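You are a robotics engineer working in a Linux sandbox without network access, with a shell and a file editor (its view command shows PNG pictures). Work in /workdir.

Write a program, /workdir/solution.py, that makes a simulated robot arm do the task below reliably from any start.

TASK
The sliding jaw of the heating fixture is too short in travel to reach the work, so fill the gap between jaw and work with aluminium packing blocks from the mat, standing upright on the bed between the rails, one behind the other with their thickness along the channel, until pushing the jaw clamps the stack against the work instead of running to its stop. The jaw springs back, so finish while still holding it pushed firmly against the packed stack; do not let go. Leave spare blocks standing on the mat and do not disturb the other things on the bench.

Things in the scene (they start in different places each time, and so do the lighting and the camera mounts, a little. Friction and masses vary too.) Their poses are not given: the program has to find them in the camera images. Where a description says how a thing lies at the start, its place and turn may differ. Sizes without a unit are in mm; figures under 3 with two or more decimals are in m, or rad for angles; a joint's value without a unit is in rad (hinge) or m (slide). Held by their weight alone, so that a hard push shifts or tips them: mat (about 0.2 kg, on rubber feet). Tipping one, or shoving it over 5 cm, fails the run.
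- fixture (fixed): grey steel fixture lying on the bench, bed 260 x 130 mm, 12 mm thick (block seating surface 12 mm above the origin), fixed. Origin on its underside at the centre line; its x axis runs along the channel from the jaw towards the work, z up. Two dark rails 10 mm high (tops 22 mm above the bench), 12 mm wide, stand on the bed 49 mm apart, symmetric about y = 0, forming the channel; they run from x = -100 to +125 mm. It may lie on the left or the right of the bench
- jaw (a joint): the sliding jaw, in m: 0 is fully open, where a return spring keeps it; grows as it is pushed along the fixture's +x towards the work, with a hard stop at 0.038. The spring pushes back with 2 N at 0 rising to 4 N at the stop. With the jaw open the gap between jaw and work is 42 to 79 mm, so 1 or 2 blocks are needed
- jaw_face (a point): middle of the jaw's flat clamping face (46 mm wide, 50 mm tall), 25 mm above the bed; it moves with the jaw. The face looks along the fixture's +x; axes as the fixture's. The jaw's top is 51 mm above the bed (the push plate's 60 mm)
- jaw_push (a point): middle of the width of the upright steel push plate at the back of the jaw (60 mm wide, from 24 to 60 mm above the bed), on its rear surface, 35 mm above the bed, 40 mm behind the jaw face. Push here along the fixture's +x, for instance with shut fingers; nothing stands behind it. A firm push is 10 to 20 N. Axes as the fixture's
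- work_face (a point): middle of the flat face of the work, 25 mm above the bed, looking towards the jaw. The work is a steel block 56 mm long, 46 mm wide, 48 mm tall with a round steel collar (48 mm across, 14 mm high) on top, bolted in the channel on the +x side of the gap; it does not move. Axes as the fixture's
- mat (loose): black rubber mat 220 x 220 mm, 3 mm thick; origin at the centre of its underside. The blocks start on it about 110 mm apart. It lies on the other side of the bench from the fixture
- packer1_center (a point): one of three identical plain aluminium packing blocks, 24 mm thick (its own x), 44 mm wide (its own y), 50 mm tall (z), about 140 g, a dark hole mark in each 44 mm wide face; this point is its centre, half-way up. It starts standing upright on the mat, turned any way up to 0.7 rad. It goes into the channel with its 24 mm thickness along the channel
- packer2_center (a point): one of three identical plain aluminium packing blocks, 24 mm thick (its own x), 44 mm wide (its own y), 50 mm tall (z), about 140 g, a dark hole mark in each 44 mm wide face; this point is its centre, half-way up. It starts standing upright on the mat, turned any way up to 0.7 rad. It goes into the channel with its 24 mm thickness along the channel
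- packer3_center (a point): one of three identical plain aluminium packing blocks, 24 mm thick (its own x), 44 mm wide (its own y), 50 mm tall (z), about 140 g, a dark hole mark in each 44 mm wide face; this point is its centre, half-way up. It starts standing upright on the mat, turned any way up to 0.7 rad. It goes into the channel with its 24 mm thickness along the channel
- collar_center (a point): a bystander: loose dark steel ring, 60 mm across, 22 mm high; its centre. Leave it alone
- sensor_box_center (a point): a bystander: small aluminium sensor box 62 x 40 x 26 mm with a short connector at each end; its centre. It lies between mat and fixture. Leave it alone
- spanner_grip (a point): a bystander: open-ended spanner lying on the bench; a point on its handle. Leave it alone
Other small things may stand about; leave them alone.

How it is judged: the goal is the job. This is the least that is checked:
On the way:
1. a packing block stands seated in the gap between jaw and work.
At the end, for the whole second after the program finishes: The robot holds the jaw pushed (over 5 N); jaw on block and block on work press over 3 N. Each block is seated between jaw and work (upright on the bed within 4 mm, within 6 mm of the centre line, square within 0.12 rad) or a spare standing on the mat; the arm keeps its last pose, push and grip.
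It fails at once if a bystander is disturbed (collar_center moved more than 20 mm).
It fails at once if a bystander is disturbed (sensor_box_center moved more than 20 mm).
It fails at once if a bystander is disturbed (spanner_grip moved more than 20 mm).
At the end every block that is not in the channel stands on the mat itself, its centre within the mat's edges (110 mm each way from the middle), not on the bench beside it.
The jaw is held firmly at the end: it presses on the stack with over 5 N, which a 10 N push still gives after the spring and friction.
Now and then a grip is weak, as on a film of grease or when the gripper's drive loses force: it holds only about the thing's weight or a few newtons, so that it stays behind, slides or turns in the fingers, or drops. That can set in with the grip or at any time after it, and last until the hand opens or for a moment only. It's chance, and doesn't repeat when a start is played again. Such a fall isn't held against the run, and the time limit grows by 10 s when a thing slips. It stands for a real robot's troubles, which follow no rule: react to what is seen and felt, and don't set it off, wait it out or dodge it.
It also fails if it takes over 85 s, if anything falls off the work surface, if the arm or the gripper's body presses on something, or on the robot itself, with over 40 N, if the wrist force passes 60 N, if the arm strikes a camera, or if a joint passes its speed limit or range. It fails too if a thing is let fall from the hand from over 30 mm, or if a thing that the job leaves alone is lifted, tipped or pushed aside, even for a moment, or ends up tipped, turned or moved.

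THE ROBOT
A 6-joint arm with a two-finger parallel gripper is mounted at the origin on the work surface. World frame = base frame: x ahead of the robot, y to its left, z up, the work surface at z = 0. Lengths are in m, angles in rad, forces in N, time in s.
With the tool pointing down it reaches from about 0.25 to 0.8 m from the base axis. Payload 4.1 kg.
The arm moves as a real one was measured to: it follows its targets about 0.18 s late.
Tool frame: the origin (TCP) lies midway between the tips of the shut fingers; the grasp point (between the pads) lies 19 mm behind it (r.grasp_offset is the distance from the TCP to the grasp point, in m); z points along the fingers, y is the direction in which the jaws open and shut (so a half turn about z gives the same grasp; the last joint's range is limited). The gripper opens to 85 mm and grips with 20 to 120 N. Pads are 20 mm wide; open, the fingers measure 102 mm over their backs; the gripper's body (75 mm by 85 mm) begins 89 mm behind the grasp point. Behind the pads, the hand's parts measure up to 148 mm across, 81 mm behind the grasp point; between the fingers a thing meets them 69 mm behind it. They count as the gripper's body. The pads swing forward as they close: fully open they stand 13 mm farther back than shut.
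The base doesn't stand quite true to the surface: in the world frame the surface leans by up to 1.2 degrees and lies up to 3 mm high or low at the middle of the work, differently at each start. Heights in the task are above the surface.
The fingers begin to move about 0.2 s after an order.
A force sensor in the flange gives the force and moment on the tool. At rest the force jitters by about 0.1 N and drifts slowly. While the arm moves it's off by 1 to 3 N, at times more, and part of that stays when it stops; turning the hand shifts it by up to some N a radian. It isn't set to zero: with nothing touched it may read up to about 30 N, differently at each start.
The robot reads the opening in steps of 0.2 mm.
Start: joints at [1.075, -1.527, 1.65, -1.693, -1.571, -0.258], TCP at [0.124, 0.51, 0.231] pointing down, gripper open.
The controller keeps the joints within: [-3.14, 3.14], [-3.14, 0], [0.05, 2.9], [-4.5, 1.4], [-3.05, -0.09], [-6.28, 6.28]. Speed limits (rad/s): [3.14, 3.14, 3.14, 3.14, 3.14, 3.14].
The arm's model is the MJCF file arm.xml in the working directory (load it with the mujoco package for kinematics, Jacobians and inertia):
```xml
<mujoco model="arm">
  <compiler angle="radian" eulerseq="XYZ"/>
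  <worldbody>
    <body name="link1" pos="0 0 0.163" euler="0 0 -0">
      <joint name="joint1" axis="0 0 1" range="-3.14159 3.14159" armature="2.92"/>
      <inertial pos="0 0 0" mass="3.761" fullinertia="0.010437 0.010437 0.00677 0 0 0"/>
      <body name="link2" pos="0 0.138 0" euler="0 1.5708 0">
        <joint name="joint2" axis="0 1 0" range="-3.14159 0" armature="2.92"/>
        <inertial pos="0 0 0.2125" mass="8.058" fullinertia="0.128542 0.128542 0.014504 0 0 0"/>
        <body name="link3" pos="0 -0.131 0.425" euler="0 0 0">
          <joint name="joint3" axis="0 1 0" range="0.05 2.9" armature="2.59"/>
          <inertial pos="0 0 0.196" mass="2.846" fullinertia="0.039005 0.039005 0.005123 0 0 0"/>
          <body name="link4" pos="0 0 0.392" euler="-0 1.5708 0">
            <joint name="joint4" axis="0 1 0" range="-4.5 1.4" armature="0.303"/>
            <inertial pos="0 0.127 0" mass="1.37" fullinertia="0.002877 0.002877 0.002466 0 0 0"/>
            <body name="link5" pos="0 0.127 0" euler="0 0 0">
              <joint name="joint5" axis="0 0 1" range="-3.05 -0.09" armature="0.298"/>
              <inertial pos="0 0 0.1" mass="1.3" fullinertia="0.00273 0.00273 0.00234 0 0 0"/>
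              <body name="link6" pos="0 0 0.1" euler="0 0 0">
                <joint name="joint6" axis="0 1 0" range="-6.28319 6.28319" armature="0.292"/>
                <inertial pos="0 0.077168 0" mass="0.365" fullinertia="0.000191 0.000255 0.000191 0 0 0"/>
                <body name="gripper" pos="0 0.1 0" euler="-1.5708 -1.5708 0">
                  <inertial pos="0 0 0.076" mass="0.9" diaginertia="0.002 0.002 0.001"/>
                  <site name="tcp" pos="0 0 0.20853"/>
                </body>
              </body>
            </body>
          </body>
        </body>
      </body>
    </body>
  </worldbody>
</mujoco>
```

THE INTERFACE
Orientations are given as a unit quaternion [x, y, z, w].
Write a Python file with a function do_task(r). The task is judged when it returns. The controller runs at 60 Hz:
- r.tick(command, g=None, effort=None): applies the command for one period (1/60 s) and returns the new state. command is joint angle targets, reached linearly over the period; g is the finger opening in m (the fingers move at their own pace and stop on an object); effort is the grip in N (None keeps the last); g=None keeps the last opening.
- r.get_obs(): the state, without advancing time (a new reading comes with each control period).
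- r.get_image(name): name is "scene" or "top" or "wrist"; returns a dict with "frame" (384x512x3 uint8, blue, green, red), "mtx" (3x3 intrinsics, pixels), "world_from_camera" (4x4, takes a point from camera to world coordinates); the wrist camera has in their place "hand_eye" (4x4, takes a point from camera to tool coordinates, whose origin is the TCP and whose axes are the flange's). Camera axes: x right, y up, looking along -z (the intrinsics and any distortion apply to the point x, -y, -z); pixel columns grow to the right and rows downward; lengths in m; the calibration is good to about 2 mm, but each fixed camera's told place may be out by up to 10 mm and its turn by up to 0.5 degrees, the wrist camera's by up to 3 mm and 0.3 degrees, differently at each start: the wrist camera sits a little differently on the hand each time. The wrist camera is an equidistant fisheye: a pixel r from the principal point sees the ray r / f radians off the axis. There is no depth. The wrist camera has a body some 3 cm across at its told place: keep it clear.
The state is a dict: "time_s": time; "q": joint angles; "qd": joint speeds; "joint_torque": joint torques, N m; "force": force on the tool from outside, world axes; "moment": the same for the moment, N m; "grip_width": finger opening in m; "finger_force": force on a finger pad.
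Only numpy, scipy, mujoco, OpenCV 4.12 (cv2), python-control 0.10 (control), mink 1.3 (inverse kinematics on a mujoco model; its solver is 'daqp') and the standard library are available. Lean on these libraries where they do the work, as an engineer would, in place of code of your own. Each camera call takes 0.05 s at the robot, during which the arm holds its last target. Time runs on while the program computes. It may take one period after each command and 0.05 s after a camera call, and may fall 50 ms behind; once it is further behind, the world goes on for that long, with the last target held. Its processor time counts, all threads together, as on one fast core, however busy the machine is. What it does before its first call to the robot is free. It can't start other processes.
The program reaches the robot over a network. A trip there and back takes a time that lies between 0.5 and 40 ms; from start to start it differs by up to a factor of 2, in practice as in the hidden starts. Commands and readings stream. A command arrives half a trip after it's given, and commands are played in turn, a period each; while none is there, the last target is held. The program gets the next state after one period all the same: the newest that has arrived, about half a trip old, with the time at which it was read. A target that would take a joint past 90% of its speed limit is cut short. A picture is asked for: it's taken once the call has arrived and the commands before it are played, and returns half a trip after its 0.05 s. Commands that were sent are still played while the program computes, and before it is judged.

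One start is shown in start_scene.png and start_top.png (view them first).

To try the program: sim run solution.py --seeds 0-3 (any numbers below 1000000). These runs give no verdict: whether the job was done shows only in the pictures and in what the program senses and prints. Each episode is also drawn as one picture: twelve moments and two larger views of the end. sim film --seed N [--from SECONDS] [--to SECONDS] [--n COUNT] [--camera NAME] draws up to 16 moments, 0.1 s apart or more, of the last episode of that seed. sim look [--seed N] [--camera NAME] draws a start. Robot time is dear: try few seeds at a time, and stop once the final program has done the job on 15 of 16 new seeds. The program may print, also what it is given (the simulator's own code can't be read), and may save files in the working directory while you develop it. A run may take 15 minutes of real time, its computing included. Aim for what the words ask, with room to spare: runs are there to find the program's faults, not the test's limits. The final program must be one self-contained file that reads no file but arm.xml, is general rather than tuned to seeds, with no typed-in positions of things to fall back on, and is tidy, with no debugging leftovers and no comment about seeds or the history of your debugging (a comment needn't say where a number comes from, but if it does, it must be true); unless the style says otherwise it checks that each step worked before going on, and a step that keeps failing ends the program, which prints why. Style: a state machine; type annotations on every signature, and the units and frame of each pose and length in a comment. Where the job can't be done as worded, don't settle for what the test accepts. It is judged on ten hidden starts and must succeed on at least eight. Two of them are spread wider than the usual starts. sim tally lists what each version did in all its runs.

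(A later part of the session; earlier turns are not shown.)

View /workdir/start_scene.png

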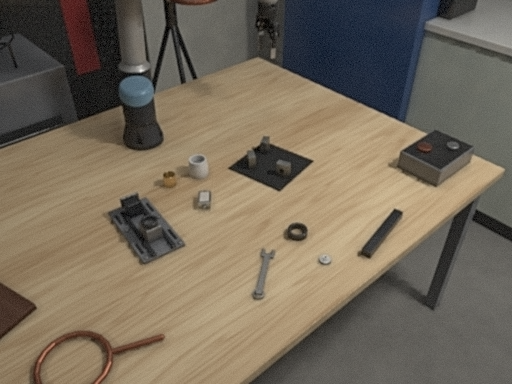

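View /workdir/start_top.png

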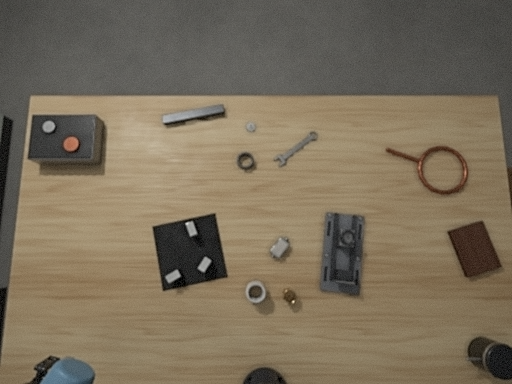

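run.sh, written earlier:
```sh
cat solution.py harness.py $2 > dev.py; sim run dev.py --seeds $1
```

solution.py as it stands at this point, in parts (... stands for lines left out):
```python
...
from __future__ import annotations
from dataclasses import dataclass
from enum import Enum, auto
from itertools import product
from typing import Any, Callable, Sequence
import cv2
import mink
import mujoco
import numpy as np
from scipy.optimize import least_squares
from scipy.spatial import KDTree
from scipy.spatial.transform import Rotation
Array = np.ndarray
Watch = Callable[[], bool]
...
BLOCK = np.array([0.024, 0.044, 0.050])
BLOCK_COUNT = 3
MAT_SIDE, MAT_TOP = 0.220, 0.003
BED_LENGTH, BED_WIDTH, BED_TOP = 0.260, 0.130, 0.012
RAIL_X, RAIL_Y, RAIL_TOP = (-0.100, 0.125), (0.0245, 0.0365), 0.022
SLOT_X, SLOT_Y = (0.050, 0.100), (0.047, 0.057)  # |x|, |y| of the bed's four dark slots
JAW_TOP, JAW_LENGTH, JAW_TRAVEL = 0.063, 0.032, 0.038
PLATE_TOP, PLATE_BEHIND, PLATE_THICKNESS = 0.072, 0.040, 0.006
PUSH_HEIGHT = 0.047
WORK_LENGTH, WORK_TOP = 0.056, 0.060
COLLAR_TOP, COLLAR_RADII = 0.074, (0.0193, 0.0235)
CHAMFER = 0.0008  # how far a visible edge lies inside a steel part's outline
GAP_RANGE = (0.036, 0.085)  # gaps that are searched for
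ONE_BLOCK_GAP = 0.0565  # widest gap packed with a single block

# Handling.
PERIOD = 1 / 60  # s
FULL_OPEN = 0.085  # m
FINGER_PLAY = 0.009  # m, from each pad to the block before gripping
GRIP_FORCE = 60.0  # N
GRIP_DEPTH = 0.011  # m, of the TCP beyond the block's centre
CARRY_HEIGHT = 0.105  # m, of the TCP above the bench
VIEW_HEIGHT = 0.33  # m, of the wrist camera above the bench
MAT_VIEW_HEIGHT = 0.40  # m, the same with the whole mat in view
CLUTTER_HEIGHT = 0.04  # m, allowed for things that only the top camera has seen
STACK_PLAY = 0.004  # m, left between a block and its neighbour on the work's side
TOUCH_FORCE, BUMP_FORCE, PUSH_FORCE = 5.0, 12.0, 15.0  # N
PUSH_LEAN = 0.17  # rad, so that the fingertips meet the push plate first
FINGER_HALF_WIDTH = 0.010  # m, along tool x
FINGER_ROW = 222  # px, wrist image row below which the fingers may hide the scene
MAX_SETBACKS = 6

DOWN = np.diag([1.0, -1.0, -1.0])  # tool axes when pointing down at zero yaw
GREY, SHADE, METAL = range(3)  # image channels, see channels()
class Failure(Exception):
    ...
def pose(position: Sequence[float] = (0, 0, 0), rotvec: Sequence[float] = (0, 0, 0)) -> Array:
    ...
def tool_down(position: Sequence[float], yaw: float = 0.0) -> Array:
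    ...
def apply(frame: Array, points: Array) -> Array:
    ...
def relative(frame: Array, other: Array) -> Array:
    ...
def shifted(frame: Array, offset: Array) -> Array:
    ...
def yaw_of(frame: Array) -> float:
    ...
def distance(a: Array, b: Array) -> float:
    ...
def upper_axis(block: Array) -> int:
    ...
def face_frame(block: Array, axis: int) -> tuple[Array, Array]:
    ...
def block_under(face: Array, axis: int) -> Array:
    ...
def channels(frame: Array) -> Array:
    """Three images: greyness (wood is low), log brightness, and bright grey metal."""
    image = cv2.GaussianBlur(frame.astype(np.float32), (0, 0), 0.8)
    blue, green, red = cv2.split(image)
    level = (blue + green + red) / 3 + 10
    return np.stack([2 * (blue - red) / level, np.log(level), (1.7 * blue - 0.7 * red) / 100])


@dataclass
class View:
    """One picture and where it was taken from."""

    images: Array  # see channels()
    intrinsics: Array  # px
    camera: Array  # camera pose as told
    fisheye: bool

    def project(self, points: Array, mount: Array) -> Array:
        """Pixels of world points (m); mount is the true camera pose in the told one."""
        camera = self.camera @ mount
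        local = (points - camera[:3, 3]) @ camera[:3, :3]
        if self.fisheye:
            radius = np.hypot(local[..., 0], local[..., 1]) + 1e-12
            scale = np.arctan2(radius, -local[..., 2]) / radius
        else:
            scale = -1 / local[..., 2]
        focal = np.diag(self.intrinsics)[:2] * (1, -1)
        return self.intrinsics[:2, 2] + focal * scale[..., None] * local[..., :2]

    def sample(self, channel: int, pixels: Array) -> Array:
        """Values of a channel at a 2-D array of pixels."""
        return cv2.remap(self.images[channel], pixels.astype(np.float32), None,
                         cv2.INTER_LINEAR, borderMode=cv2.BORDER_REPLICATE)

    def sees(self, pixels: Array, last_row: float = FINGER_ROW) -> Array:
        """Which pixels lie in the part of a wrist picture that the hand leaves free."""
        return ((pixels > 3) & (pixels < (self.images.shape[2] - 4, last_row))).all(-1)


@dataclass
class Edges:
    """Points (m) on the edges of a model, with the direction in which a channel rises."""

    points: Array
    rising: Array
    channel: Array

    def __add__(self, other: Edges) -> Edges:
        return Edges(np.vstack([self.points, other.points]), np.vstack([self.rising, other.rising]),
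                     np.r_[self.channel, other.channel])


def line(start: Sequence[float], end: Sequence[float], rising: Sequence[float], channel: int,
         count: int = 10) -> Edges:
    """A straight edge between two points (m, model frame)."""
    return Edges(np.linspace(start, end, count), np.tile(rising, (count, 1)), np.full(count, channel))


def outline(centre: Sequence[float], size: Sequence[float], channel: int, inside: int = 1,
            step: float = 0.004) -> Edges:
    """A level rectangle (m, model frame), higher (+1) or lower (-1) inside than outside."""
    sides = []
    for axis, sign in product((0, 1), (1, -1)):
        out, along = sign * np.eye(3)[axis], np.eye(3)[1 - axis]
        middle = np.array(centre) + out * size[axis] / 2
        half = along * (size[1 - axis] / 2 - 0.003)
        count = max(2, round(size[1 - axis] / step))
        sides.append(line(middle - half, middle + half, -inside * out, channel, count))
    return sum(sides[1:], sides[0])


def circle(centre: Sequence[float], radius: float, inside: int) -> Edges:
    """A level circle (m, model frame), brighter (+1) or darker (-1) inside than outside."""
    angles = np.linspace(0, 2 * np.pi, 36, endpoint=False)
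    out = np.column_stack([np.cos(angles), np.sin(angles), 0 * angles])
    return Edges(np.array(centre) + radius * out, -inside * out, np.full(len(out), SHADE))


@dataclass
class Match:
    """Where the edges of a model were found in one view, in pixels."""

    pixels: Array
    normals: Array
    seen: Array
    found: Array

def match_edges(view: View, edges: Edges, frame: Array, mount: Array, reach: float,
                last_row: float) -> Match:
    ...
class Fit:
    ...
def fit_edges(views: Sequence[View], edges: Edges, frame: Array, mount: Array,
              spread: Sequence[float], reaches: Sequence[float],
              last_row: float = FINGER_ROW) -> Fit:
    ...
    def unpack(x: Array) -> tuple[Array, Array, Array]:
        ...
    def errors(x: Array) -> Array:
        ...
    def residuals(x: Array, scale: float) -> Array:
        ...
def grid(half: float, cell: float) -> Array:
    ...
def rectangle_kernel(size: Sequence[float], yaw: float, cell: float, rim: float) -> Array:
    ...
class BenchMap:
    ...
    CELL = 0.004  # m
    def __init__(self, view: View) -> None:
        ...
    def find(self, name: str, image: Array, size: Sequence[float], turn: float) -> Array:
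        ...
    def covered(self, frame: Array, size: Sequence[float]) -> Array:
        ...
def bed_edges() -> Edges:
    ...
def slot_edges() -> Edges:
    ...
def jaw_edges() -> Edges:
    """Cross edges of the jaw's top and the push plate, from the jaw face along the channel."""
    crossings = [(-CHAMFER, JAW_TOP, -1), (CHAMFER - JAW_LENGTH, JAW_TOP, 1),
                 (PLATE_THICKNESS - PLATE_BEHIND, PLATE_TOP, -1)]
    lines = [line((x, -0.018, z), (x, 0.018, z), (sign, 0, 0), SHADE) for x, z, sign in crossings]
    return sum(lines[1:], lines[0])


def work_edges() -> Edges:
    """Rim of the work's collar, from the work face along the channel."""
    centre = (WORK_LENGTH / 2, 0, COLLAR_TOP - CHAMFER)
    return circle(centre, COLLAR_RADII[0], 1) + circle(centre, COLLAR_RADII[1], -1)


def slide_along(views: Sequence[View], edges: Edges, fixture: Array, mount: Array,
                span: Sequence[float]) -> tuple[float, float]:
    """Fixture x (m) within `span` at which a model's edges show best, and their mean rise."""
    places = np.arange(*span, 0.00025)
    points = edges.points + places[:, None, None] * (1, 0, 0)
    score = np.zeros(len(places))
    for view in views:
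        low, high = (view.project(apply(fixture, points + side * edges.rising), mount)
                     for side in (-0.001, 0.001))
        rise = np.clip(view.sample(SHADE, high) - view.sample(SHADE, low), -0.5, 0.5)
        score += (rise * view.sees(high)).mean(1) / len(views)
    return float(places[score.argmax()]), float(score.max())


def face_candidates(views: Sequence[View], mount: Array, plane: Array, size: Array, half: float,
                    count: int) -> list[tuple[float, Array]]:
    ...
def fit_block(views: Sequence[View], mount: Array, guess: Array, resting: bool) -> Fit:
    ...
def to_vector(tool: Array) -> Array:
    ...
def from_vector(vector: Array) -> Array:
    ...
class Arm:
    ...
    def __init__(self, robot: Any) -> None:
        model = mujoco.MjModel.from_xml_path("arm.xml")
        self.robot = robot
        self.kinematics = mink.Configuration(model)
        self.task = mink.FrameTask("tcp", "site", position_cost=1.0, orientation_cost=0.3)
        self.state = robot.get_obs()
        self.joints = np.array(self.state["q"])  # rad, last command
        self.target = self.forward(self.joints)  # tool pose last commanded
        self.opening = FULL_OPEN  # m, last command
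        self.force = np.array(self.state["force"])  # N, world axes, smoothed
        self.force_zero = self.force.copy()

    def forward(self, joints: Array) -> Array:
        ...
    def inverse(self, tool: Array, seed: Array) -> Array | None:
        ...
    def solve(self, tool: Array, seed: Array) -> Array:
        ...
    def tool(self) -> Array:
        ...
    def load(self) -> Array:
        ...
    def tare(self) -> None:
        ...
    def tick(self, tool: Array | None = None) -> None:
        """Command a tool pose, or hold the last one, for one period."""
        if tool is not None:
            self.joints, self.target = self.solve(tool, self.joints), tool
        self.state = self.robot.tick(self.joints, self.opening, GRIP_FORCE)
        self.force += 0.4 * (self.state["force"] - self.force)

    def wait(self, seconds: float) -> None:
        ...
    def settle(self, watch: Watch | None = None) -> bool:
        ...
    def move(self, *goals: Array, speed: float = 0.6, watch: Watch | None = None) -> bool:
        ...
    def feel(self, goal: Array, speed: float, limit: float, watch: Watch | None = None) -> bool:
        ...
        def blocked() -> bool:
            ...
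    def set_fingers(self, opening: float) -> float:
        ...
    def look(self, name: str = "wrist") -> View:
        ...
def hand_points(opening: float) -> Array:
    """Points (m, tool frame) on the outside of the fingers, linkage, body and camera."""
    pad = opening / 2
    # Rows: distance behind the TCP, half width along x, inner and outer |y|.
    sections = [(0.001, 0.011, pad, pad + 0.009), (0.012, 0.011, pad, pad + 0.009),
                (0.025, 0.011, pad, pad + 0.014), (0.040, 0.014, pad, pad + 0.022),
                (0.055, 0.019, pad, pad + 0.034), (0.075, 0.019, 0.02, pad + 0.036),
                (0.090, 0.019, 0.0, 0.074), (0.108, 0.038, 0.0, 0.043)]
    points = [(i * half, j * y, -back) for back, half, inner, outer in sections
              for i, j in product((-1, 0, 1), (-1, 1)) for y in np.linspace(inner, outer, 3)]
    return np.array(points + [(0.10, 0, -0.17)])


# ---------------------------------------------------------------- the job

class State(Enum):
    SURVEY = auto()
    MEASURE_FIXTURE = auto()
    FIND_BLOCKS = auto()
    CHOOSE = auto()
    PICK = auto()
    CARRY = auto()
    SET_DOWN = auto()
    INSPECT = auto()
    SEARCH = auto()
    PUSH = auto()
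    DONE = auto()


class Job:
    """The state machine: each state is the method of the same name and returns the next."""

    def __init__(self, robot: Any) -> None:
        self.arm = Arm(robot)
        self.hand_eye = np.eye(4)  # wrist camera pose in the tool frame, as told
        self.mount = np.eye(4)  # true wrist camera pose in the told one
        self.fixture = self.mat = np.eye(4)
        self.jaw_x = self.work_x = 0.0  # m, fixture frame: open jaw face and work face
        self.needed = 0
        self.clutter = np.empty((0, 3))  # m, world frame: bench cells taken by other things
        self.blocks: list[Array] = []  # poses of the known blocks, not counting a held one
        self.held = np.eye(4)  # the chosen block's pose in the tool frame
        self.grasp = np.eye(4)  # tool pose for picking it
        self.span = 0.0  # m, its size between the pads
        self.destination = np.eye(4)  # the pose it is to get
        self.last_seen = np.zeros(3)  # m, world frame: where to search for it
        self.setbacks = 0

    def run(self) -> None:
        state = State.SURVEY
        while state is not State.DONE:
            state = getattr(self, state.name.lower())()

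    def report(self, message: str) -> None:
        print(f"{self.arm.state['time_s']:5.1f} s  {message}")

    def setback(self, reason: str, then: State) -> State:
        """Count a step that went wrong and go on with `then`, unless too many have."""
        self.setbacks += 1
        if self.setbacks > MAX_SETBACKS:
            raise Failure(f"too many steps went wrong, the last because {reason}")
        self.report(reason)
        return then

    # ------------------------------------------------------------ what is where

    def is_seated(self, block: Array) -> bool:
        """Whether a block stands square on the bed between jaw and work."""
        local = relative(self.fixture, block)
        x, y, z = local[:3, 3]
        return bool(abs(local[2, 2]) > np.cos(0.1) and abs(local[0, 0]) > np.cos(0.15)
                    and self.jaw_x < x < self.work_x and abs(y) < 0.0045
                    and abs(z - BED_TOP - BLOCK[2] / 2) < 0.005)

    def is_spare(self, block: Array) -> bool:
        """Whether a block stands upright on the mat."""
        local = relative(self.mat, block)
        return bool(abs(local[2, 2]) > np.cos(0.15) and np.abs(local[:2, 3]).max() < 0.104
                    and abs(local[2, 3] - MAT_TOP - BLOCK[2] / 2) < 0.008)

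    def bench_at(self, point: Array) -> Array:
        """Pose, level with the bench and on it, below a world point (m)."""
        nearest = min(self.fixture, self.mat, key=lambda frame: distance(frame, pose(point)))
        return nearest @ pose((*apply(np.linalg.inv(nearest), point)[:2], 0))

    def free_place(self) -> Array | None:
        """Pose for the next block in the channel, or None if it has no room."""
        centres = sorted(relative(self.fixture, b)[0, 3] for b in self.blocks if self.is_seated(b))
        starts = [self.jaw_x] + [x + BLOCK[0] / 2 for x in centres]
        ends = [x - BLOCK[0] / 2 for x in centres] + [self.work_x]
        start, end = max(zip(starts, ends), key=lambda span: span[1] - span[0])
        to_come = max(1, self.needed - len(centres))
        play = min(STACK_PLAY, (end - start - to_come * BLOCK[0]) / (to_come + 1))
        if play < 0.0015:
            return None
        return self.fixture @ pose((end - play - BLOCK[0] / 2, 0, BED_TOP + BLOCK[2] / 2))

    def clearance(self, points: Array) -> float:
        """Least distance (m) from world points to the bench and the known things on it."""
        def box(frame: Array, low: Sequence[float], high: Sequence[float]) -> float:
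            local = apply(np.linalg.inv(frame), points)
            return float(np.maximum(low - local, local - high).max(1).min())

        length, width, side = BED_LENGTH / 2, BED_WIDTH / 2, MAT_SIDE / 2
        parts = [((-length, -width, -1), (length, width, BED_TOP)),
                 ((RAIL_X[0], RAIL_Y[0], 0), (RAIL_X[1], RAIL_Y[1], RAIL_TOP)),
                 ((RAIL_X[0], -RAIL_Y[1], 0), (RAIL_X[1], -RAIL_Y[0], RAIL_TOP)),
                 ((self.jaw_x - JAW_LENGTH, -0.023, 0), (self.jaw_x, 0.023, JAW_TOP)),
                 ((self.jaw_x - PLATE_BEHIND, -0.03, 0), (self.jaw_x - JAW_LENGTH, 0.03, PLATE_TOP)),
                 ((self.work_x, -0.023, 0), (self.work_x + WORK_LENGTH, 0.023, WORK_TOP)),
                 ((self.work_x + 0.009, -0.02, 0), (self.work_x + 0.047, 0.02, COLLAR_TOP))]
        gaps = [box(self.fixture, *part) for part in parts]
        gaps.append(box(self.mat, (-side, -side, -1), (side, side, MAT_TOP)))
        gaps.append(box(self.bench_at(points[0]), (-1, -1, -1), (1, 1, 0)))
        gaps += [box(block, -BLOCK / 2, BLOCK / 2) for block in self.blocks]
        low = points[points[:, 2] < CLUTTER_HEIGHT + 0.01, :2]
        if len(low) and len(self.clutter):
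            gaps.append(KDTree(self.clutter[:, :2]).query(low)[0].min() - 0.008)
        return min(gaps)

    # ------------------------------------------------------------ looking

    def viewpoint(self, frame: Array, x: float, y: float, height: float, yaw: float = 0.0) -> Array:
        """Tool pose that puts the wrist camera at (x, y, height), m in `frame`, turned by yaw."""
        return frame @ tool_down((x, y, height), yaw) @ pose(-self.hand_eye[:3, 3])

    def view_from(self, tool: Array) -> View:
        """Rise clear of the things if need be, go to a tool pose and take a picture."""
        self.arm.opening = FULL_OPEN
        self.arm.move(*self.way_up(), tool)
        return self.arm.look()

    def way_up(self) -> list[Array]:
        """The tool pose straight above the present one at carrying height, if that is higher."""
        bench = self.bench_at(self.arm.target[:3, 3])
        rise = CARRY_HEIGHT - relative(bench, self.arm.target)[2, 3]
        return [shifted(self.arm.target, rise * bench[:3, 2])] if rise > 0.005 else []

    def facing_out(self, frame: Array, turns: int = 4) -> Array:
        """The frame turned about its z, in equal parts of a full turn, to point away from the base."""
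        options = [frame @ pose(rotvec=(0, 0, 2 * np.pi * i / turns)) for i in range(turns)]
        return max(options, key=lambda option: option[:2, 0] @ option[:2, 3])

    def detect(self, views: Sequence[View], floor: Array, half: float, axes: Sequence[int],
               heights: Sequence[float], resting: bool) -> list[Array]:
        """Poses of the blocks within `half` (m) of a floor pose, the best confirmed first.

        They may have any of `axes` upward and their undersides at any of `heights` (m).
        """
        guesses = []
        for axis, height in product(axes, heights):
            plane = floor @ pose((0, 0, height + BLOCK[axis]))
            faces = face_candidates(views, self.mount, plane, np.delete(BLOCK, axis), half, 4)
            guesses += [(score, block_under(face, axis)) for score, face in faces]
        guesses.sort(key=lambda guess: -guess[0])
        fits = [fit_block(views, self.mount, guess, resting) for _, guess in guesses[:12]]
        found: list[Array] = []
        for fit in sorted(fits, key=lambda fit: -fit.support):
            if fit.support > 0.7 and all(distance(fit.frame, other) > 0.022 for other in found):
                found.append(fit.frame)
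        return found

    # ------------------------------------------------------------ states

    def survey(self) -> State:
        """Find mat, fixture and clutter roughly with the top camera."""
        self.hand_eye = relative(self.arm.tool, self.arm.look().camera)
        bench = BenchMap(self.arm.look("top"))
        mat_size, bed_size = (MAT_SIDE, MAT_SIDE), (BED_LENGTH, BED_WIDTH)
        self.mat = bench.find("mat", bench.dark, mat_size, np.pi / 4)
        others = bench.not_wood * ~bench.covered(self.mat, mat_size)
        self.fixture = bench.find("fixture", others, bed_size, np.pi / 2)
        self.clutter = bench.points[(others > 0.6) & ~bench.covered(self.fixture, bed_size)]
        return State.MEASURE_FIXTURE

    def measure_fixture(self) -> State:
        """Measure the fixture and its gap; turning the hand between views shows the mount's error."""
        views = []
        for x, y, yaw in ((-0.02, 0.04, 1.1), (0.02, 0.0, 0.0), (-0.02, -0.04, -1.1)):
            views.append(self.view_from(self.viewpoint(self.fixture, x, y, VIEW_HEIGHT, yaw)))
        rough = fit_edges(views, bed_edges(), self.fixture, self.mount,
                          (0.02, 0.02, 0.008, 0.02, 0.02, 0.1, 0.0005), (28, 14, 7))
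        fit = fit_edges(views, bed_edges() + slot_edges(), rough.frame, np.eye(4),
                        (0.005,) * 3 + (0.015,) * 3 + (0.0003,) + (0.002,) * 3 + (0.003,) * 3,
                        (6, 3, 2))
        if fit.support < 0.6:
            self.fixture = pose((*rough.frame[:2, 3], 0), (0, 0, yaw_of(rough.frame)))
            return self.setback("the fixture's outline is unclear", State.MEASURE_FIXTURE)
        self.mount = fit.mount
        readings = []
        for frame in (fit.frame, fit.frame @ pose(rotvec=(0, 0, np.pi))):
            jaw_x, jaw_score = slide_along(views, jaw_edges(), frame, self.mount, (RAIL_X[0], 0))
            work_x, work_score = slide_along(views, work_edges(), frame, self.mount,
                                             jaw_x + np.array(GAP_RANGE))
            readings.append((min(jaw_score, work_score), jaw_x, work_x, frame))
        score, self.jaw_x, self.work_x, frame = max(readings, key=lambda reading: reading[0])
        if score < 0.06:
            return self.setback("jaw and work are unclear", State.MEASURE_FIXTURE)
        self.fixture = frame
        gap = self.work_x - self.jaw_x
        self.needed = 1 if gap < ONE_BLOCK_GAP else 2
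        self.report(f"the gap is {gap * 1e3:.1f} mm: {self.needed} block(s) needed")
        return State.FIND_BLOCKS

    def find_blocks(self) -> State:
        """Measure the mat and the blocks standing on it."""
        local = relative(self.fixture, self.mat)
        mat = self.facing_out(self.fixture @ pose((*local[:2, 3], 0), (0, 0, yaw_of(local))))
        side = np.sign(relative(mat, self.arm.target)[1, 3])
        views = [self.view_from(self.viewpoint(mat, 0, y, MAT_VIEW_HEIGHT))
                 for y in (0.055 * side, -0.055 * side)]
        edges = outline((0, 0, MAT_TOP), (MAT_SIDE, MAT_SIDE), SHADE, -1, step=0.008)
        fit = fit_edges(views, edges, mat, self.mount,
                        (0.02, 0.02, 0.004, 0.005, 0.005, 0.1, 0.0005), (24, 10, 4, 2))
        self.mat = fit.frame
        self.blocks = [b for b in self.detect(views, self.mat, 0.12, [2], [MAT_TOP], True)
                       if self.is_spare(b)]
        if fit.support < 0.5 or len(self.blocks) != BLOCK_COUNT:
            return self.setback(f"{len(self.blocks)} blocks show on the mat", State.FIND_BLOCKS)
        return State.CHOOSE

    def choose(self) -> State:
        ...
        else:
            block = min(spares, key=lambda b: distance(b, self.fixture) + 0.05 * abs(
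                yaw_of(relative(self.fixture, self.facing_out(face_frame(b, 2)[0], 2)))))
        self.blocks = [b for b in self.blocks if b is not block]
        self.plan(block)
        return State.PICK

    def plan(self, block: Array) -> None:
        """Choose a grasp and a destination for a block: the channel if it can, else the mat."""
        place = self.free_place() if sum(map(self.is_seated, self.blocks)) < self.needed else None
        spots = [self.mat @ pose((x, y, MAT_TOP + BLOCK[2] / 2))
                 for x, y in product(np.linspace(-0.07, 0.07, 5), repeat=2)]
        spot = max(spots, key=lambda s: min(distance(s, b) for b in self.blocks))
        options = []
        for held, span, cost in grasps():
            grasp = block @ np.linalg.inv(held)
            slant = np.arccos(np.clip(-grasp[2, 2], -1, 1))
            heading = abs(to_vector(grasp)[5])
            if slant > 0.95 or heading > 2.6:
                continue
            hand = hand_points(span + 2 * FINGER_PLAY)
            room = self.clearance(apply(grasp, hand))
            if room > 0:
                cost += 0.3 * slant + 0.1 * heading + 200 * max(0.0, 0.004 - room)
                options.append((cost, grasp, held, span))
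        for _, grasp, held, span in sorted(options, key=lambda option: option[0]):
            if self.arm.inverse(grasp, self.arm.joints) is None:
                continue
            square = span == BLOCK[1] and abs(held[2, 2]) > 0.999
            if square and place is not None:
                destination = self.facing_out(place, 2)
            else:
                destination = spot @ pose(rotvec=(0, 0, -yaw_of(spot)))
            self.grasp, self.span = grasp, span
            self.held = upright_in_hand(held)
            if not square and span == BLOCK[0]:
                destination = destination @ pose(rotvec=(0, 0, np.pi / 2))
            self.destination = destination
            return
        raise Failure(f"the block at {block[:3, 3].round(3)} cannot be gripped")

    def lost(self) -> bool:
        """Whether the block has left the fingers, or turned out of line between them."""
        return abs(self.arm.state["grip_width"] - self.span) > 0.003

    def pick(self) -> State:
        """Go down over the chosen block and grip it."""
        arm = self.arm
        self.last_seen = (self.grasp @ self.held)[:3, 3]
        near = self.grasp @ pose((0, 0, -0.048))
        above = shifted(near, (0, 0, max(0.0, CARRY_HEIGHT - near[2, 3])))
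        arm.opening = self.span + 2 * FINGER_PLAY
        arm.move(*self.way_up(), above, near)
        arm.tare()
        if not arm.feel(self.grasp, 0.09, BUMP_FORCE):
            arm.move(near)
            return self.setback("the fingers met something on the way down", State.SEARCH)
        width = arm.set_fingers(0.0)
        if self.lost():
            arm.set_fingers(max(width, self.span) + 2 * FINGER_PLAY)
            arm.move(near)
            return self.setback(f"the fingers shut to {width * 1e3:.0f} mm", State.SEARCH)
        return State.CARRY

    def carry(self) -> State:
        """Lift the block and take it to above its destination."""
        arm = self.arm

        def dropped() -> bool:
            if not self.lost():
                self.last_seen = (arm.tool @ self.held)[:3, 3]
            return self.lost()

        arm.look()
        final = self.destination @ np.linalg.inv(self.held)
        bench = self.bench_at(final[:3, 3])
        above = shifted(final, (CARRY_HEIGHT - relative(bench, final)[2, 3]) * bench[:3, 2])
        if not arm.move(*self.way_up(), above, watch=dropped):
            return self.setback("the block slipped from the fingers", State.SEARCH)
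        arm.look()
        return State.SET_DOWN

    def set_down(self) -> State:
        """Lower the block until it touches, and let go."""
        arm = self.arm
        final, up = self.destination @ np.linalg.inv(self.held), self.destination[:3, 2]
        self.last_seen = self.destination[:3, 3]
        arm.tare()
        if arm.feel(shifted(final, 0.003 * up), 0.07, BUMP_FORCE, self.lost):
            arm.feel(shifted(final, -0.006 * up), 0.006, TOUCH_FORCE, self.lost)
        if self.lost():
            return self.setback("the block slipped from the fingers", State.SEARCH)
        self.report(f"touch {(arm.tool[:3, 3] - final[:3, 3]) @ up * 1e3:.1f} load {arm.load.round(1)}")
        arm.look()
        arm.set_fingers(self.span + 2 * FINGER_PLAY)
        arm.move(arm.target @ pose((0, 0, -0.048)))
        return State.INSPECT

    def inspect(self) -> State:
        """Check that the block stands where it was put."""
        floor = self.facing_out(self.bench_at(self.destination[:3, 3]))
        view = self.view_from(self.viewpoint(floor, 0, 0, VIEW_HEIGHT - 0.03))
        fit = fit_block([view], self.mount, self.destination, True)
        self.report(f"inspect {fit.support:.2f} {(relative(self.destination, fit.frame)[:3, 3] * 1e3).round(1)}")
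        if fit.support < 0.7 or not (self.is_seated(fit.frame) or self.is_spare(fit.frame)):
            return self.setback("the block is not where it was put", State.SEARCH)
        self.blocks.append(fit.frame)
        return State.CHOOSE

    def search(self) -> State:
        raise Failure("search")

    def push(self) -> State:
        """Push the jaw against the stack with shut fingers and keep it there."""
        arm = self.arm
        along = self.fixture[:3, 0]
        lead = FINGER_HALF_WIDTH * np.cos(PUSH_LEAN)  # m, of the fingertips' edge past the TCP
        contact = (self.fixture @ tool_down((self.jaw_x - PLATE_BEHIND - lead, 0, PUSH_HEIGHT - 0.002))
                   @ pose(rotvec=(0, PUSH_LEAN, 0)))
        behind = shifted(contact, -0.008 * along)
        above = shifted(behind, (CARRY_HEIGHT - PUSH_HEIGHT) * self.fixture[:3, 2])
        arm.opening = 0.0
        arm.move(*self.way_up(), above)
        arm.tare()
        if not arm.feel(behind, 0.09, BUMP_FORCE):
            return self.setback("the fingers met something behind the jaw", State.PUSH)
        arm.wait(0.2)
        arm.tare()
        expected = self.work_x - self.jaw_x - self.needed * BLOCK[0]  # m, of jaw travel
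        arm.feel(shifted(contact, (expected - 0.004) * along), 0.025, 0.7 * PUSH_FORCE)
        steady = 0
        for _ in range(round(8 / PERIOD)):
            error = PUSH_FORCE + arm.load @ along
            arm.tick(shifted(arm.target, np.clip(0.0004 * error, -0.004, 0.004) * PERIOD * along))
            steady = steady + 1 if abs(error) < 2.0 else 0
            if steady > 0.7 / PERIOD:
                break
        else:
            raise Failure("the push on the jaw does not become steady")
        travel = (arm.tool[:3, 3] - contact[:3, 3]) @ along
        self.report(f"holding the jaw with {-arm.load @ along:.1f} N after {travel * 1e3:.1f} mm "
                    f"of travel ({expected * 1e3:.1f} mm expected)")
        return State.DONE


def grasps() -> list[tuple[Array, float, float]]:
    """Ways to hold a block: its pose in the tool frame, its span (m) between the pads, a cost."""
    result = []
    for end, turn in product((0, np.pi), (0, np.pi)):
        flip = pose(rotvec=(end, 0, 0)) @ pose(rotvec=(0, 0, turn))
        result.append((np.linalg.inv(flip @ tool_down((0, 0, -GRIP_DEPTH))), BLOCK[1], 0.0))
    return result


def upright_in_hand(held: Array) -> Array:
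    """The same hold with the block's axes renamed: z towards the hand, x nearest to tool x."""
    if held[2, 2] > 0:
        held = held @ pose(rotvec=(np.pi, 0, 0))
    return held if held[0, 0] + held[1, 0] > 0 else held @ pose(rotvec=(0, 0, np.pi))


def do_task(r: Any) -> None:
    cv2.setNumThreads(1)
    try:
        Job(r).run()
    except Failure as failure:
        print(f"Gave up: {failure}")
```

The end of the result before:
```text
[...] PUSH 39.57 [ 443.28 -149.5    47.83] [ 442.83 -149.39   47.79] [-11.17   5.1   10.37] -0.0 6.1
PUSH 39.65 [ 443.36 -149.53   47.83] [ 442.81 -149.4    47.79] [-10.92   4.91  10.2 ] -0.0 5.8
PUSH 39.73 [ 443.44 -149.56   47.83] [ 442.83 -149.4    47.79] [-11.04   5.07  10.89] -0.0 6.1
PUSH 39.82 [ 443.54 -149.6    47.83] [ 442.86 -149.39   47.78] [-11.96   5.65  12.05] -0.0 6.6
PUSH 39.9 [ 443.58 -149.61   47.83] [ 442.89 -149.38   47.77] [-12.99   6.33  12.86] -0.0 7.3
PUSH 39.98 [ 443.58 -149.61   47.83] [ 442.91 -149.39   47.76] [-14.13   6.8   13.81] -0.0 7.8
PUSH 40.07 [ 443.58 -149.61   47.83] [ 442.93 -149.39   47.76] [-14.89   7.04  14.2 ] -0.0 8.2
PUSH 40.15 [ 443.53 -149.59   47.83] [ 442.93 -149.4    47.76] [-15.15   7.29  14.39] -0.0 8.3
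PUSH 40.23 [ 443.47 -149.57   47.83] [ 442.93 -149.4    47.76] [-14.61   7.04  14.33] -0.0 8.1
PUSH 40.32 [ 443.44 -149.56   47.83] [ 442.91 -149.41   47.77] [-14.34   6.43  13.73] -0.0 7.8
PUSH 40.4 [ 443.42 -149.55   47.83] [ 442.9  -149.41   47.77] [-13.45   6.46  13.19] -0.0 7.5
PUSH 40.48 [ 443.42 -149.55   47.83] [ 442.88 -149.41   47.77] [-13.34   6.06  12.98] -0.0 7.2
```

```bash
cd /workdir; cat > ed.py <<'E'
import re
s=open('solution.py').read()
def rep(a,b):
    global s
    assert s.count(a)==1,(s.count(a),a); s=s.replace(a,b)
def between(a,b,new):
    global s
    assert s.count(a)==1,a; i=s.index(a); j=s.index(b,i+1); s=s[:i]+new+s[j:]
def save(): open('solution.py','w').write(s)
E
cat > p1.py <<'E'
from ed import *
rep("COLLAR_TOP, COLLAR_RADII = 0.074, (0.0193, 0.0235)","COLLAR_TOP, COLLAR_RADIUS = 0.074, 0.024")
between('def work_edges','def slide_along','''def work_edges() -> Edges:
    """Ends of the work's top and the rim of its collar, from the work face along the channel."""
    back = WORK_LENGTH - CHAMFER
    edges = circle((WORK_LENGTH / 2, 0, COLLAR_TOP), COLLAR_RADIUS)
    edges += line((CHAMFER, -0.02, WORK_TOP), (CHAMFER, 0.02, WORK_TOP), (1, 0, 0), SHADE, 20)
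    for side in (1, -1):
        edges += line((back, side * 0.015, WORK_TOP), (back, side * 0.021, WORK_TOP),
                      (-1, 0, 0), SHADE, 5)
    return edges


''')
between('def circle','@dataclass\nclass Match','''def circle(centre: Sequence[float], radius: float) -> Edges:
    """A level circle (m, model frame), darker inside than outside."""
    angles = np.linspace(0, 2 * np.pi, 36, endpoint=False)
    out = np.column_stack([np.cos(angles), np.sin(angles), 0 * angles])
    return Edges(np.array(centre) + radius * out, out, np.full(len(out), SHADE))


''')
rep("GRIP_FORCE = 60.0  # N","GRIP_FORCE = 25.0  # N, light enough for a knocked block to yield in the fingers\nSLANTED_GRIP_FORCE = 60.0  # N, for grips that cover less of the block")
rep("CLUTTER_HEIGHT = 0.04  # m, allowed for things that only the top camera has seen","CLUTTER_HEIGHTS = (0.03, 0.08)  # m, likely and greatest height of the other things on the bench\nMAX_SLANT = 0.9  # rad, of the tool from the vertical")
rep("CARRY_HEIGHT = 0.105","CARRY_HEIGHT = 0.110")
rep("self.robot.tick(self.joints, self.opening, GRIP_FORCE)","self.robot.tick(self.joints, self.opening, self.effort)")
rep("        self.force = np.array(self.state","        self.effort = GRIP_FORCE  # N\n        self.force = np.array(self.state")
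rep("def clearance(self, points: Array) -> float:","def clearance(self, points: Array, clutter_height: float) -> float:")
between("        low = points[points","        return min(gaps)","""        low = points[points[:, 2] < clutter_height, :2]
        if len(low):
            gaps.append(self.clutter.query(low)[0].min() - 0.008)
""")
rep("self.clutter = np.empty((0, 3))  # m, world frame: bench cells taken by other things","self.clutter = KDTree(np.empty((0, 2)))  # m, world x, y of the other things' cells")
rep("        self.clutter = bench.points[(others > 0.6) & ~bench.covered(self.fixture, bed_size)]","        taken = (others > 0.6) & ~bench.covered(self.fixture, bed_size)\n        self.clutter = KDTree(bench.points[taken][:, :2])")
rep("        self.fixture = frame\n","        self.clutter = KDTree(self.clutter.data + (frame - self.fixture)[:2, 3])\n        self.fixture = frame\n")
between("        self.held = np.eye(4)  # the chosen","        self.last_seen = np.zeros","""        self.hold = square_hold()  # how the chosen block is, or is to be, held
        self.pick_at = self.release_at = np.eye(4)  # tool poses for the chosen block
        self.width = 0.0  # m, finger opening read on gripping it
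""")
between("def grasps()","def do_task","")
rep("# ---------------------------------------------------------------- the job\n",'''@dataclass
class Hold:
    """A way to hold a block."""

    block: Array  # its pose in the tool frame
    span: float  # m, its size between the pads
    rest_axis: int  # the block axis that is to be vertical when it is set down
    square: bool  # from straight above and across its width, as the channel needs
    cost: float

    @property
    def lean(self) -> float:
        """Turn (rad) about tool y from pointing down that makes the rest axis vertical."""
        x, _, z = self.block[:3, self.rest_axis]
        return float(-np.arctan2(x * np.sign(z), abs(z)))


def square_hold() -> Hold:
    """The usual hold on a standing block."""
    return Hold(np.linalg.inv(tool_down((0, 0, -GRIP_DEPTH))), BLOCK[1], 2, True, 0.0)


def holds() -> list[Hold]:
    """All holds worth trying; those that let the block be stood up cost less."""
    result = []
    depths = (GRIP_DEPTH, 0.005, 0.0, -0.005, -0.010)  # m, of the TCP beyond the block's centre
    for across, side, degrees, depth in product(range(3), (1, -1), range(0, 360, 15), depths):
        first, second = np.delete(np.eye(3), across, 0)
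        z = np.cos(np.radians(degrees)) * first + np.sin(np.radians(degrees)) * second
        y = side * np.eye(3)[across]
        tool = pose(depth * z)
        tool[:3, :3] = np.column_stack([np.cross(y, z), y, z])
        if BLOCK @ np.abs(z) / 2 + depth < 0.011:
            continue  # too little of the block between the pads
        rest_axis = 2 if abs(z[2]) > np.cos(MAX_SLANT) else int(np.abs(z).argmax())
        square = bool(across == 1 and abs(z[2]) > 0.999 and depth > 0)
        cost = (not square) + 2 * (rest_axis != 2) + 30 * (GRIP_DEPTH - depth)
        result.append(Hold(np.linalg.inv(tool), BLOCK[across], rest_axis, square, cost))
    return result


# ---------------------------------------------------------------- the job
''')
between("    def detect(","    # ------------------------------------------------------------ states",'''    def guess_blocks(self, views: Sequence[View], floor: Array, half: float, axes: Sequence[int],
                     heights: Sequence[float]) -> list[Array]:
        """Rough poses of what look like blocks within `half` (m) of a floor pose, likeliest first.

        They may have any of `axes` upward and their undersides at any of `heights` (m).
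        """
        guesses = []
        for axis, height in product(axes, heights):
            plane = floor @ pose((0, 0, height + BLOCK[axis]))
            faces = face_candidates(views, self.mount, plane, np.delete(BLOCK, axis), half, 4)
            guesses += [(score, block_under(face, axis)) for score, face in faces]
        return [guess for _, guess in sorted(guesses, key=lambda guess: -guess[0])]

    def confirm_blocks(self, views: Sequence[View], guesses: Sequence[Array],
                       resting: bool) -> list[Array]:
        """Exact poses of the distinct blocks among the guesses, the best confirmed first."""
        fits = [fit_block(views, self.mount, guess, resting) for guess in guesses]
        found: list[Array] = []
        for fit in sorted(fits, key=lambda fit: -fit.support):
            if fit.support > 0.7 and all(distance(fit.frame, other) > 0.022 for other in found):
                found.append(fit.frame)
        return found

''')
between("        self.blocks = [b for b in self.detect","        if fit.support < 0.5",'''        guesses = self.guess_blocks(views, self.mat, 0.12, [2], [MAT_TOP])
        self.blocks = [b for b in self.confirm_blocks(views, guesses, True) if self.is_spare(b)]
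''')
between("    def plan(","def do_task",'''    def plan(self, block: Array) -> None:
        """Choose how to hold a block and where to put it: the channel if it can, else the mat."""
        options = []
        for hold in self.holds:
            tool = block @ np.linalg.inv(hold.block)
            if -tool[2, 2] > np.cos(MAX_SLANT):
                slant, heading = np.arccos(min(1.0, -tool[2, 2])), abs(to_vector(tool)[5])
                options.append((hold.cost + 0.3 * slant + 0.1 * heading, tool, hold))
        best = np.inf
        for cost, tool, hold in sorted(options, key=lambda option: option[0]):
            if cost < best and (total := cost + self.awkwardness(tool, hold)) < best:
                best, self.pick_at, self.hold = total, tool, hold
        if np.isinf(best):
            raise Failure(f"the block at {block[:3, 3].round(3)} cannot be gripped")
        wanted = sum(map(self.is_seated, self.blocks)) < self.needed
        place = self.free_place() if wanted and self.hold.square else None
        self.release_at = (self.release_on_mat() if place is None
                           else self.release_pose(self.facing_out(place, 2), 0.0))

    def awkwardness(self, tool: Array, hold: Hold) -> float:
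        """Cost of bringing the open hand to a tool pose: infinite if it would hit or not reach."""
        hand = hand_points(hold.span + 2 * FINGER_PLAY)
        swept = apply(tool, np.vstack([hand - (0, 0, back) for back in (0, 0.012, 0.024, 0.048)]))
        room = self.clearance(swept, CLUTTER_HEIGHTS[0])
        if room < 0.0005 or abs(to_vector(tool)[5]) > 2.7:
            return np.inf
        joints = self.arm.inverse(tool, self.arm.joints)
        if joints is None or not 0.5 < joints[2] < 2.6:
            return np.inf
        return 300 * max(0.0, 0.004 - room) + 0.6 * (self.clearance(swept, CLUTTER_HEIGHTS[1]) < 0)

    def release_pose(self, floor: Array, yaw: float) -> Array:
        """Tool pose that rests the held block on the origin of a floor pose, turned by yaw."""
        tool = floor @ tool_down((0, 0, 0), yaw) @ pose(rotvec=(0, self.hold.lean, 0))
        centre = apply(floor, np.array([0, 0, BLOCK[self.hold.rest_axis] / 2]))
        return shifted(tool, centre - (tool @ self.hold.block)[:3, 3])

    def release_on_mat(self) -> Array:
        """Tool pose that rests the held block on the emptiest part of the mat."""
        mat = self.facing_out(self.mat)
        spots = [mat @ pose((x, y, MAT_TOP)) for x, y in product(np.linspace(-0.06, 0.06, 5), repeat=2)]
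        spots.sort(key=lambda spot: distance(spot, mat) / 4 - min(
            [0.11] + [distance(spot, block) for block in self.blocks]))
        options = []
        for (rank, spot), yaw in product(enumerate(spots[:4]), np.radians([-90, -45, 0, 45, 90])):
            tool = self.release_pose(spot, yaw)
            turn = abs(to_vector(tool)[5] - to_vector(self.pick_at)[5])
            options.append((self.awkwardness(tool, self.hold) + 0.1 * (rank + turn), tool))
        cost, tool = min(options, key=lambda option: option[0])
        if np.isinf(cost):
            raise Failure("there is no room on the mat for the block")
        return tool

    def lost(self) -> bool:
        """Whether the block has left the fingers, or turned out of line between them."""
        return abs(self.arm.state["grip_width"] - self.width) > 0.004

    def pick(self) -> State:
        """Go down over the chosen block and grip it."""
        arm, hold = self.arm, self.hold
        self.last_seen = (self.pick_at @ hold.block)[:3, 3]
        near = self.pick_at @ pose((0, 0, -APPROACH))
        arm.opening = hold.span + 2 * FINGER_PLAY
        arm.effort = GRIP_FORCE if hold.square else SLANTED_GRIP_FORCE
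        arm.move(*self.raised(arm.target), *self.raised(near), near)
        arm.tare()
        plain = hold.square and self.is_spare(self.pick_at @ hold.block)
        if not arm.feel(self.pick_at, 0.08 if plain else 0.025, BUMP_FORCE):
            arm.move(near)
            return self.setback("the fingers met something on the way down", State.SEARCH)
        self.width = arm.set_fingers(0.0)
        if not -0.005 < self.width - hold.span < 0.002:
            self.let_go()
            return self.setback(f"the fingers shut to {self.width * 1e3:.0f} mm", State.SEARCH)
        return State.CARRY

    def let_go(self) -> None:
        """Open the fingers a little and draw them back along the tool."""
        self.arm.set_fingers(max(self.arm.state["grip_width"], self.hold.span) + 2 * FINGER_PLAY)
        self.arm.move(self.arm.target @ pose((0, 0, -APPROACH)), speed=0.2)

    def carry(self) -> State:
        """Lift the block and take it to above its destination."""
        arm = self.arm

        def dropped() -> bool:
            if not self.lost():
                self.last_seen = (arm.tool @ self.hold.block)[:3, 3]
            return self.lost()

        arm.look()
        if not arm.move(*self.raised(arm.target), *self.raised(self.release_at), speed=0.5,
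                        watch=dropped):
            return self.setback("the block slipped from the fingers", State.SEARCH)
        arm.look()
        return State.SET_DOWN

    def set_down(self) -> State:
        """Lower the block until it touches, and let go."""
        arm, up = self.arm, self.fixture[:3, 2]
        self.last_seen = (self.release_at @ self.hold.block)[:3, 3]
        arm.tare()
        if arm.feel(shifted(self.release_at, 0.002 * up), 0.05, BUMP_FORCE, self.lost):
            arm.feel(shifted(self.release_at, -0.008 * up), 0.006, TOUCH_FORCE, self.lost)
        if self.lost():
            return self.setback("the block slipped from the fingers", State.SEARCH)
        self.report(f"touch {(arm.tool[:3, 3] - self.release_at[:3, 3]) @ up * 1e3:.1f} load {arm.load.round(1)}")
        arm.look()
        self.let_go()
        return State.INSPECT

    def inspect(self) -> State:
        """Check that the block rests where it was put."""
        expected = self.release_at @ self.hold.block
        floor = self.facing_out(self.bench_at(expected[:3, 3]))
        view = self.view_from(self.viewpoint(floor, 0, 0, VIEW_HEIGHT - 0.02))
        fit = fit_block([view], self.mount, expected, True)
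        self.report(f"inspect {fit.support:.2f} {(relative(expected, fit.frame)[:3, 3] * 1e3).round(1)}")
        if fit.support < 0.75:
            return self.setback("the block is not where it was put", State.SEARCH)
        self.blocks.append(fit.frame)
        return State.CHOOSE

    def search(self) -> State:
        """Look for the missing block around where it was last seen, and recheck its neighbours."""
        centre = self.facing_out(self.bench_at(self.last_seen))
        for offset in (0.0, 0.14, -0.14):
            floor = centre @ pose((offset, 0, 0))
            views = [self.view_from(self.viewpoint(floor, x, y, SEARCH_HEIGHT))
                     for x, y in ((-0.015, 0.06), (0.025, 0.0), (-0.015, -0.06))]
            guesses = self.guess_blocks(views, floor, 0.2, range(3), [MAT_TOP / 2])
            if distance(floor, self.fixture) < 0.25:
                gap = self.fixture @ pose(((self.jaw_x + self.work_x) / 2, 0, 0))
                guesses += self.guess_blocks(views, gap, 0.09, range(3),
                                             [BED_TOP, RAIL_TOP, 0.04, JAW_TOP])[:16]
            found = self.confirm_blocks(views, guesses, False)
            self.report(f"found {[(upper_axis(b), b[:3, 3].round(3), b[2, :3].round(2)) for b in found]}")
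            known, self.blocks = self.blocks, []
            core = np.array(list(product((-0.25, 0.25), repeat=3))) * BLOCK
            found = [b for b in found if self.clearance(apply(b, core), 0.0) > 0]
            unseen = [b for b in known if all(distance(b, other) > 0.022 for other in found)]
            unseen.sort(key=lambda b: -distance(b, floor))
            self.blocks = (found + unseen)[:BLOCK_COUNT]
            if len(self.blocks) == BLOCK_COUNT:
                return State.CHOOSE
        raise Failure("a block has gone missing")

    def push(self) -> State:
        """Push the jaw against the stack with shut fingers and keep it there."""
        arm = self.arm
        along = self.fixture[:3, 0]
        tcp = (self.jaw_x - PLATE_BEHIND - FINGER_HALF_WIDTH, 0, PUSH_HEIGHT - 0.002)
        contact = self.fixture @ tool_down(tcp) @ pose(rotvec=(0, PUSH_LEAN, 0))
        behind = shifted(contact, -0.007 * along)
        arm.opening, arm.effort = 0.0, SLANTED_GRIP_FORCE
        arm.move(*self.raised(arm.target), *self.raised(behind))
        arm.tare()
        if not arm.feel(behind, 0.07, BUMP_FORCE):
            return self.setback("the fingers met something behind the jaw", State.PUSH)
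        arm.tare()
        packed = sum(map(self.is_seated, self.blocks)) * BLOCK[0]
        expected = self.work_x - self.jaw_x - packed  # m, of jaw travel
        arm.feel(shifted(contact, (expected - 0.003) * along), 0.02, BUMP_FORCE)
        steady = 0
        for _ in range(round(8 / PERIOD)):
            error = arm.load + PUSH_FORCE * along
            free = -arm.load @ along < 0.45 * PUSH_FORCE  # only the spring resists so far
            velocity = PUSH_GAIN * error + free * 0.0015 * along
            arm.tick(shifted(arm.target, velocity * PERIOD))
            steady = steady + 1 if abs(error @ along) < 1.5 else 0
            if steady > 0.7 / PERIOD:
                break
        else:
            raise Failure("the push on the jaw does not become steady")
        travel = (arm.tool[:3, 3] - contact[:3, 3]) @ along
        self.report(f"holding the jaw with {-arm.load @ along:.1f} N after {travel * 1e3:.1f} mm "
                    f"of travel ({expected * 1e3:.1f} mm expected) {arm.load.round(1)}")
        return State.DONE


''')
between("    def way_up","    def facing_out",'''    def raised(self, tool: Array) -> list[Array]:
        """The pose at carrying height straight above a tool pose; none if it is there already."""
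        bench = self.bench_at(tool[:3, 3])
        rise = CARRY_HEIGHT - relative(bench, tool)[2, 3]
        return [shifted(tool, rise * bench[:3, 2])] if rise > 0.005 else []

''')
rep("*self.way_up(), tool","*self.raised(self.arm.target), tool")
rep('''"""Pose for the next block in the channel, or None if it has no room."""''','''"""Pose on the bed under the next block in the channel, or None if it has no room."""''')
rep("0, BED_TOP + BLOCK[2] / 2))\n","0, BED_TOP))\n")
rep("        self.hold = square_hold()  # how","        self.holds = holds()\n        self.hold = self.holds[0]  # how")
between("def square_hold","def holds","")
rep("VIEW_HEIGHT = 0.33 ","APPROACH = 0.048  # m, along the tool, from clear of a block to gripping it\nVIEW_HEIGHT = 0.33 ")
rep("CLUTTER_HEIGHTS =","SEARCH_HEIGHT = 0.36  # m, the same when searching for a block\nCLUTTER_HEIGHTS =")
rep("PUSH_LEAN =","PUSH_GAIN = 8e-5  # m/s for each N of force error\nPUSH_LEAN =")
rep("        self.arm = Arm(robot)\n","")
rep("        self.setbacks = 0\n","        self.setbacks = 0\n        self.arm = Arm(robot)\n")
save()
E
python p1.py && sh run.sh 1-6
```

```text
seed 1: ran (33.83 s, 0.36 s of it while the program computed)
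  peaks (forces smoothed over 0.04 s; joint_speed as a share of its limit): {'wrist_N': 15.77, 'joint_speed': 0.62}
  printed:
      5.5 s  the gap is 43.8 mm: 1 block(s) needed
     18.3 s  touch -0.2 load [-0.   0.2  2.7]
     21.2 s  inspect 1.00 [ 0.2 -0.2 -0.4]
     32.5 s  holding the jaw with 14.0 N after 20.6 mm of travel (19.8 mm expected) [-13.3  -4.2   1.3]
    SURVEY@0.0 MEASURE_FIXTURE@0.1 FIND_BLOCKS@5.5 CHOOSE@8.7 PICK@8.7 CARRY@12.5 SET_DOWN@14.9 INSPECT@19.9 CHOOSE@21.2 PUSH@21.2
    data/r_25554788.pkl
seed 2: ran (47.06 s, 0.38 s of it while the program computed)
  peaks (forces smoothed over 0.04 s; joint_speed as a share of its limit): {'wrist_N': 14.16, 'joint_speed': 0.61}
  printed:
      6.9 s  the gap is 67.5 mm: 2 block(s) needed
     19.3 s  touch 0.5 load [ 0.6 -0.5  2.3]
     22.1 s  inspect 1.00 [-0.2 -0.1  0.4]
     32.4 s  touch -0.0 load [-0.4 -0.3  1.6]
     35.2 s  inspect 1.00 [-1.1 -0.2  0.4]
     45.7 s  holding the jaw with 13.6 N after 20.1 mm of travel (19.5 mm expected) [-13.2   3.6   0.9]
    SURVEY@0.0 MEASURE_FIXTURE@0.1 FIND_BLOCKS@6.9 CHOOSE@9.9 PICK@9.9 CARRY@13.4 SET_DOWN@16.1 INSPECT@20.8 CHOOSE@22.1 PICK@22.1 CARRY@26.2 SET_DOWN@29.1 INSPECT@33.9 CHOOSE@35.2 PUSH@35.2
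    data/r_25561578.pkl
seed 3: ran (35.02 s, 0.36 s of it while the program computed)
  peaks (forces smoothed over 0.04 s; joint_speed as a share of its limit): {'wrist_N': 15.99, 'joint_speed': 0.62}
  printed:
      6.1 s  the gap is 46.8 mm: 1 block(s) needed
     19.0 s  touch -0.7 load [0.5 0.6 2.3]
     21.9 s  inspect 1.00 [-0.2 -0.3 -0.5]
     33.7 s  holding the jaw with 13.8 N after 23.6 mm of travel (22.8 mm expected) [-13.8  -0.8   0.7]
    SURVEY@0.0 MEASURE_FIXTURE@0.1 FIND_BLOCKS@6.1 CHOOSE@9.6 PICK@9.6 CARRY@13.1 SET_DOWN@15.6 INSPECT@20.6 CHOOSE@21.9 PUSH@21.9
    data/r_25552700.pkl
seed 4: ran (47.61 s, 0.35 s of it while the program computed)
  peaks (forces smoothed over 0.04 s; joint_speed as a share of its limit): {'wrist_N': 14.73, 'joint_speed': 0.62}
  printed:
      6.9 s  the gap is 62.8 mm: 2 block(s) needed
     19.6 s  touch -0.1 load [ 1.4 -0.2  2.5]
     22.5 s  inspect 1.00 [ 0.1 -0.2 -0.7]
     32.3 s  touch -0.2 load [ 0.2 -1.1  2. ]
     35.1 s  inspect 0.98 [ 1.   0.2 -0.8]
     46.3 s  holding the jaw with 14.1 N after 15.9 mm of travel (14.8 mm expected) [-13.6   3.7   1.3]
    SURVEY@0.0 MEASURE_FIXTURE@0.1 FIND_BLOCKS@6.9 CHOOSE@10.6 PICK@10.6 CARRY@13.9 SET_DOWN@16.4 INSPECT@21.2 CHOOSE@22.5 PICK@22.5 CARRY@26.4 SET_DOWN@29.0 INSPECT@33.8 CHOOSE@35.1 PUSH@35.1
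    data/r_25565859.pkl
seed 5: ran (46.93 s, 0.34 s of it while the program computed)
  peaks (forces smoothed over 0.04 s; joint_speed as a share of its limit): {'wrist_N': 13.55, 'joint_speed': 0.62}
  printed:
      5.8 s  the gap is 79.8 mm: 2 block(s) needed
     18.4 s  touch -0.5 load [0.8 0.2 1.5]
     21.3 s  inspect 1.00 [-0.3 -0.6 -0.1]
     30.6 s  touch -0.6 load [0.1 0.8 2.6]
     33.5 s  inspect 1.00 [ 0.6 -0.6  0.1]
     45.6 s  holding the jaw with 14.0 N after 32.4 mm of travel (31.8 mm expected) [-13.9   2.2   0.9]
    SURVEY@0.0 MEASURE_FIXTURE@0.1 FIND_BLOCKS@5.8 CHOOSE@9.3 PICK@9.3 CARRY@13.0 SET_DOWN@15.1 INSPECT@20.0 CHOOSE@21.3 PICK@21.3 CARRY@25.0 SET_DOWN@27.3 INSPECT@32.2 CHOOSE@33.5 PUSH@33.5
    data/r_25586799.pkl
seed 6: ran (35.95 s, 0.35 s of it while the program computed)
  peaks (forces smoothed over 0.04 s; joint_speed as a share of its limit): {'wrist_N': 13.13, 'joint_speed': 0.59}
  printed:
      7.2 s  the gap is 47.0 mm: 1 block(s) needed
     20.9 s  touch -0.4 load [ 0.  -1.4  3. ]
     23.7 s  inspect 1.00 [-0.1 -0.1 -0.6]
     34.6 s  holding the jaw with 13.6 N after 24.3 mm of travel (23.0 mm expected) [-13.6   1.2   1.4]
    SURVEY@0.0 MEASURE_FIXTURE@0.1 FIND_BLOCKS@7.2 CHOOSE@10.7 PICK@10.7 CARRY@14.3 SET_DOWN@17.6 INSPECT@22.4 CHOOSE@23.7 PUSH@23.7
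    data/r_25583378.pkl
seed 1 drawn, picture: /workdir/pics/film_12_1.png
seed 2 drawn, picture: /workdir/pics/film_12_2.png
seed 3 drawn, picture: /workdir/pics/film_12_3.png
seed 4 drawn, picture: /workdir/pics/film_12_4.png
seed 5 drawn, picture: /workdir/pics/film_12_5.png
seed 6 drawn, picture: /workdir/pics/film_12_6.png
6 run
```

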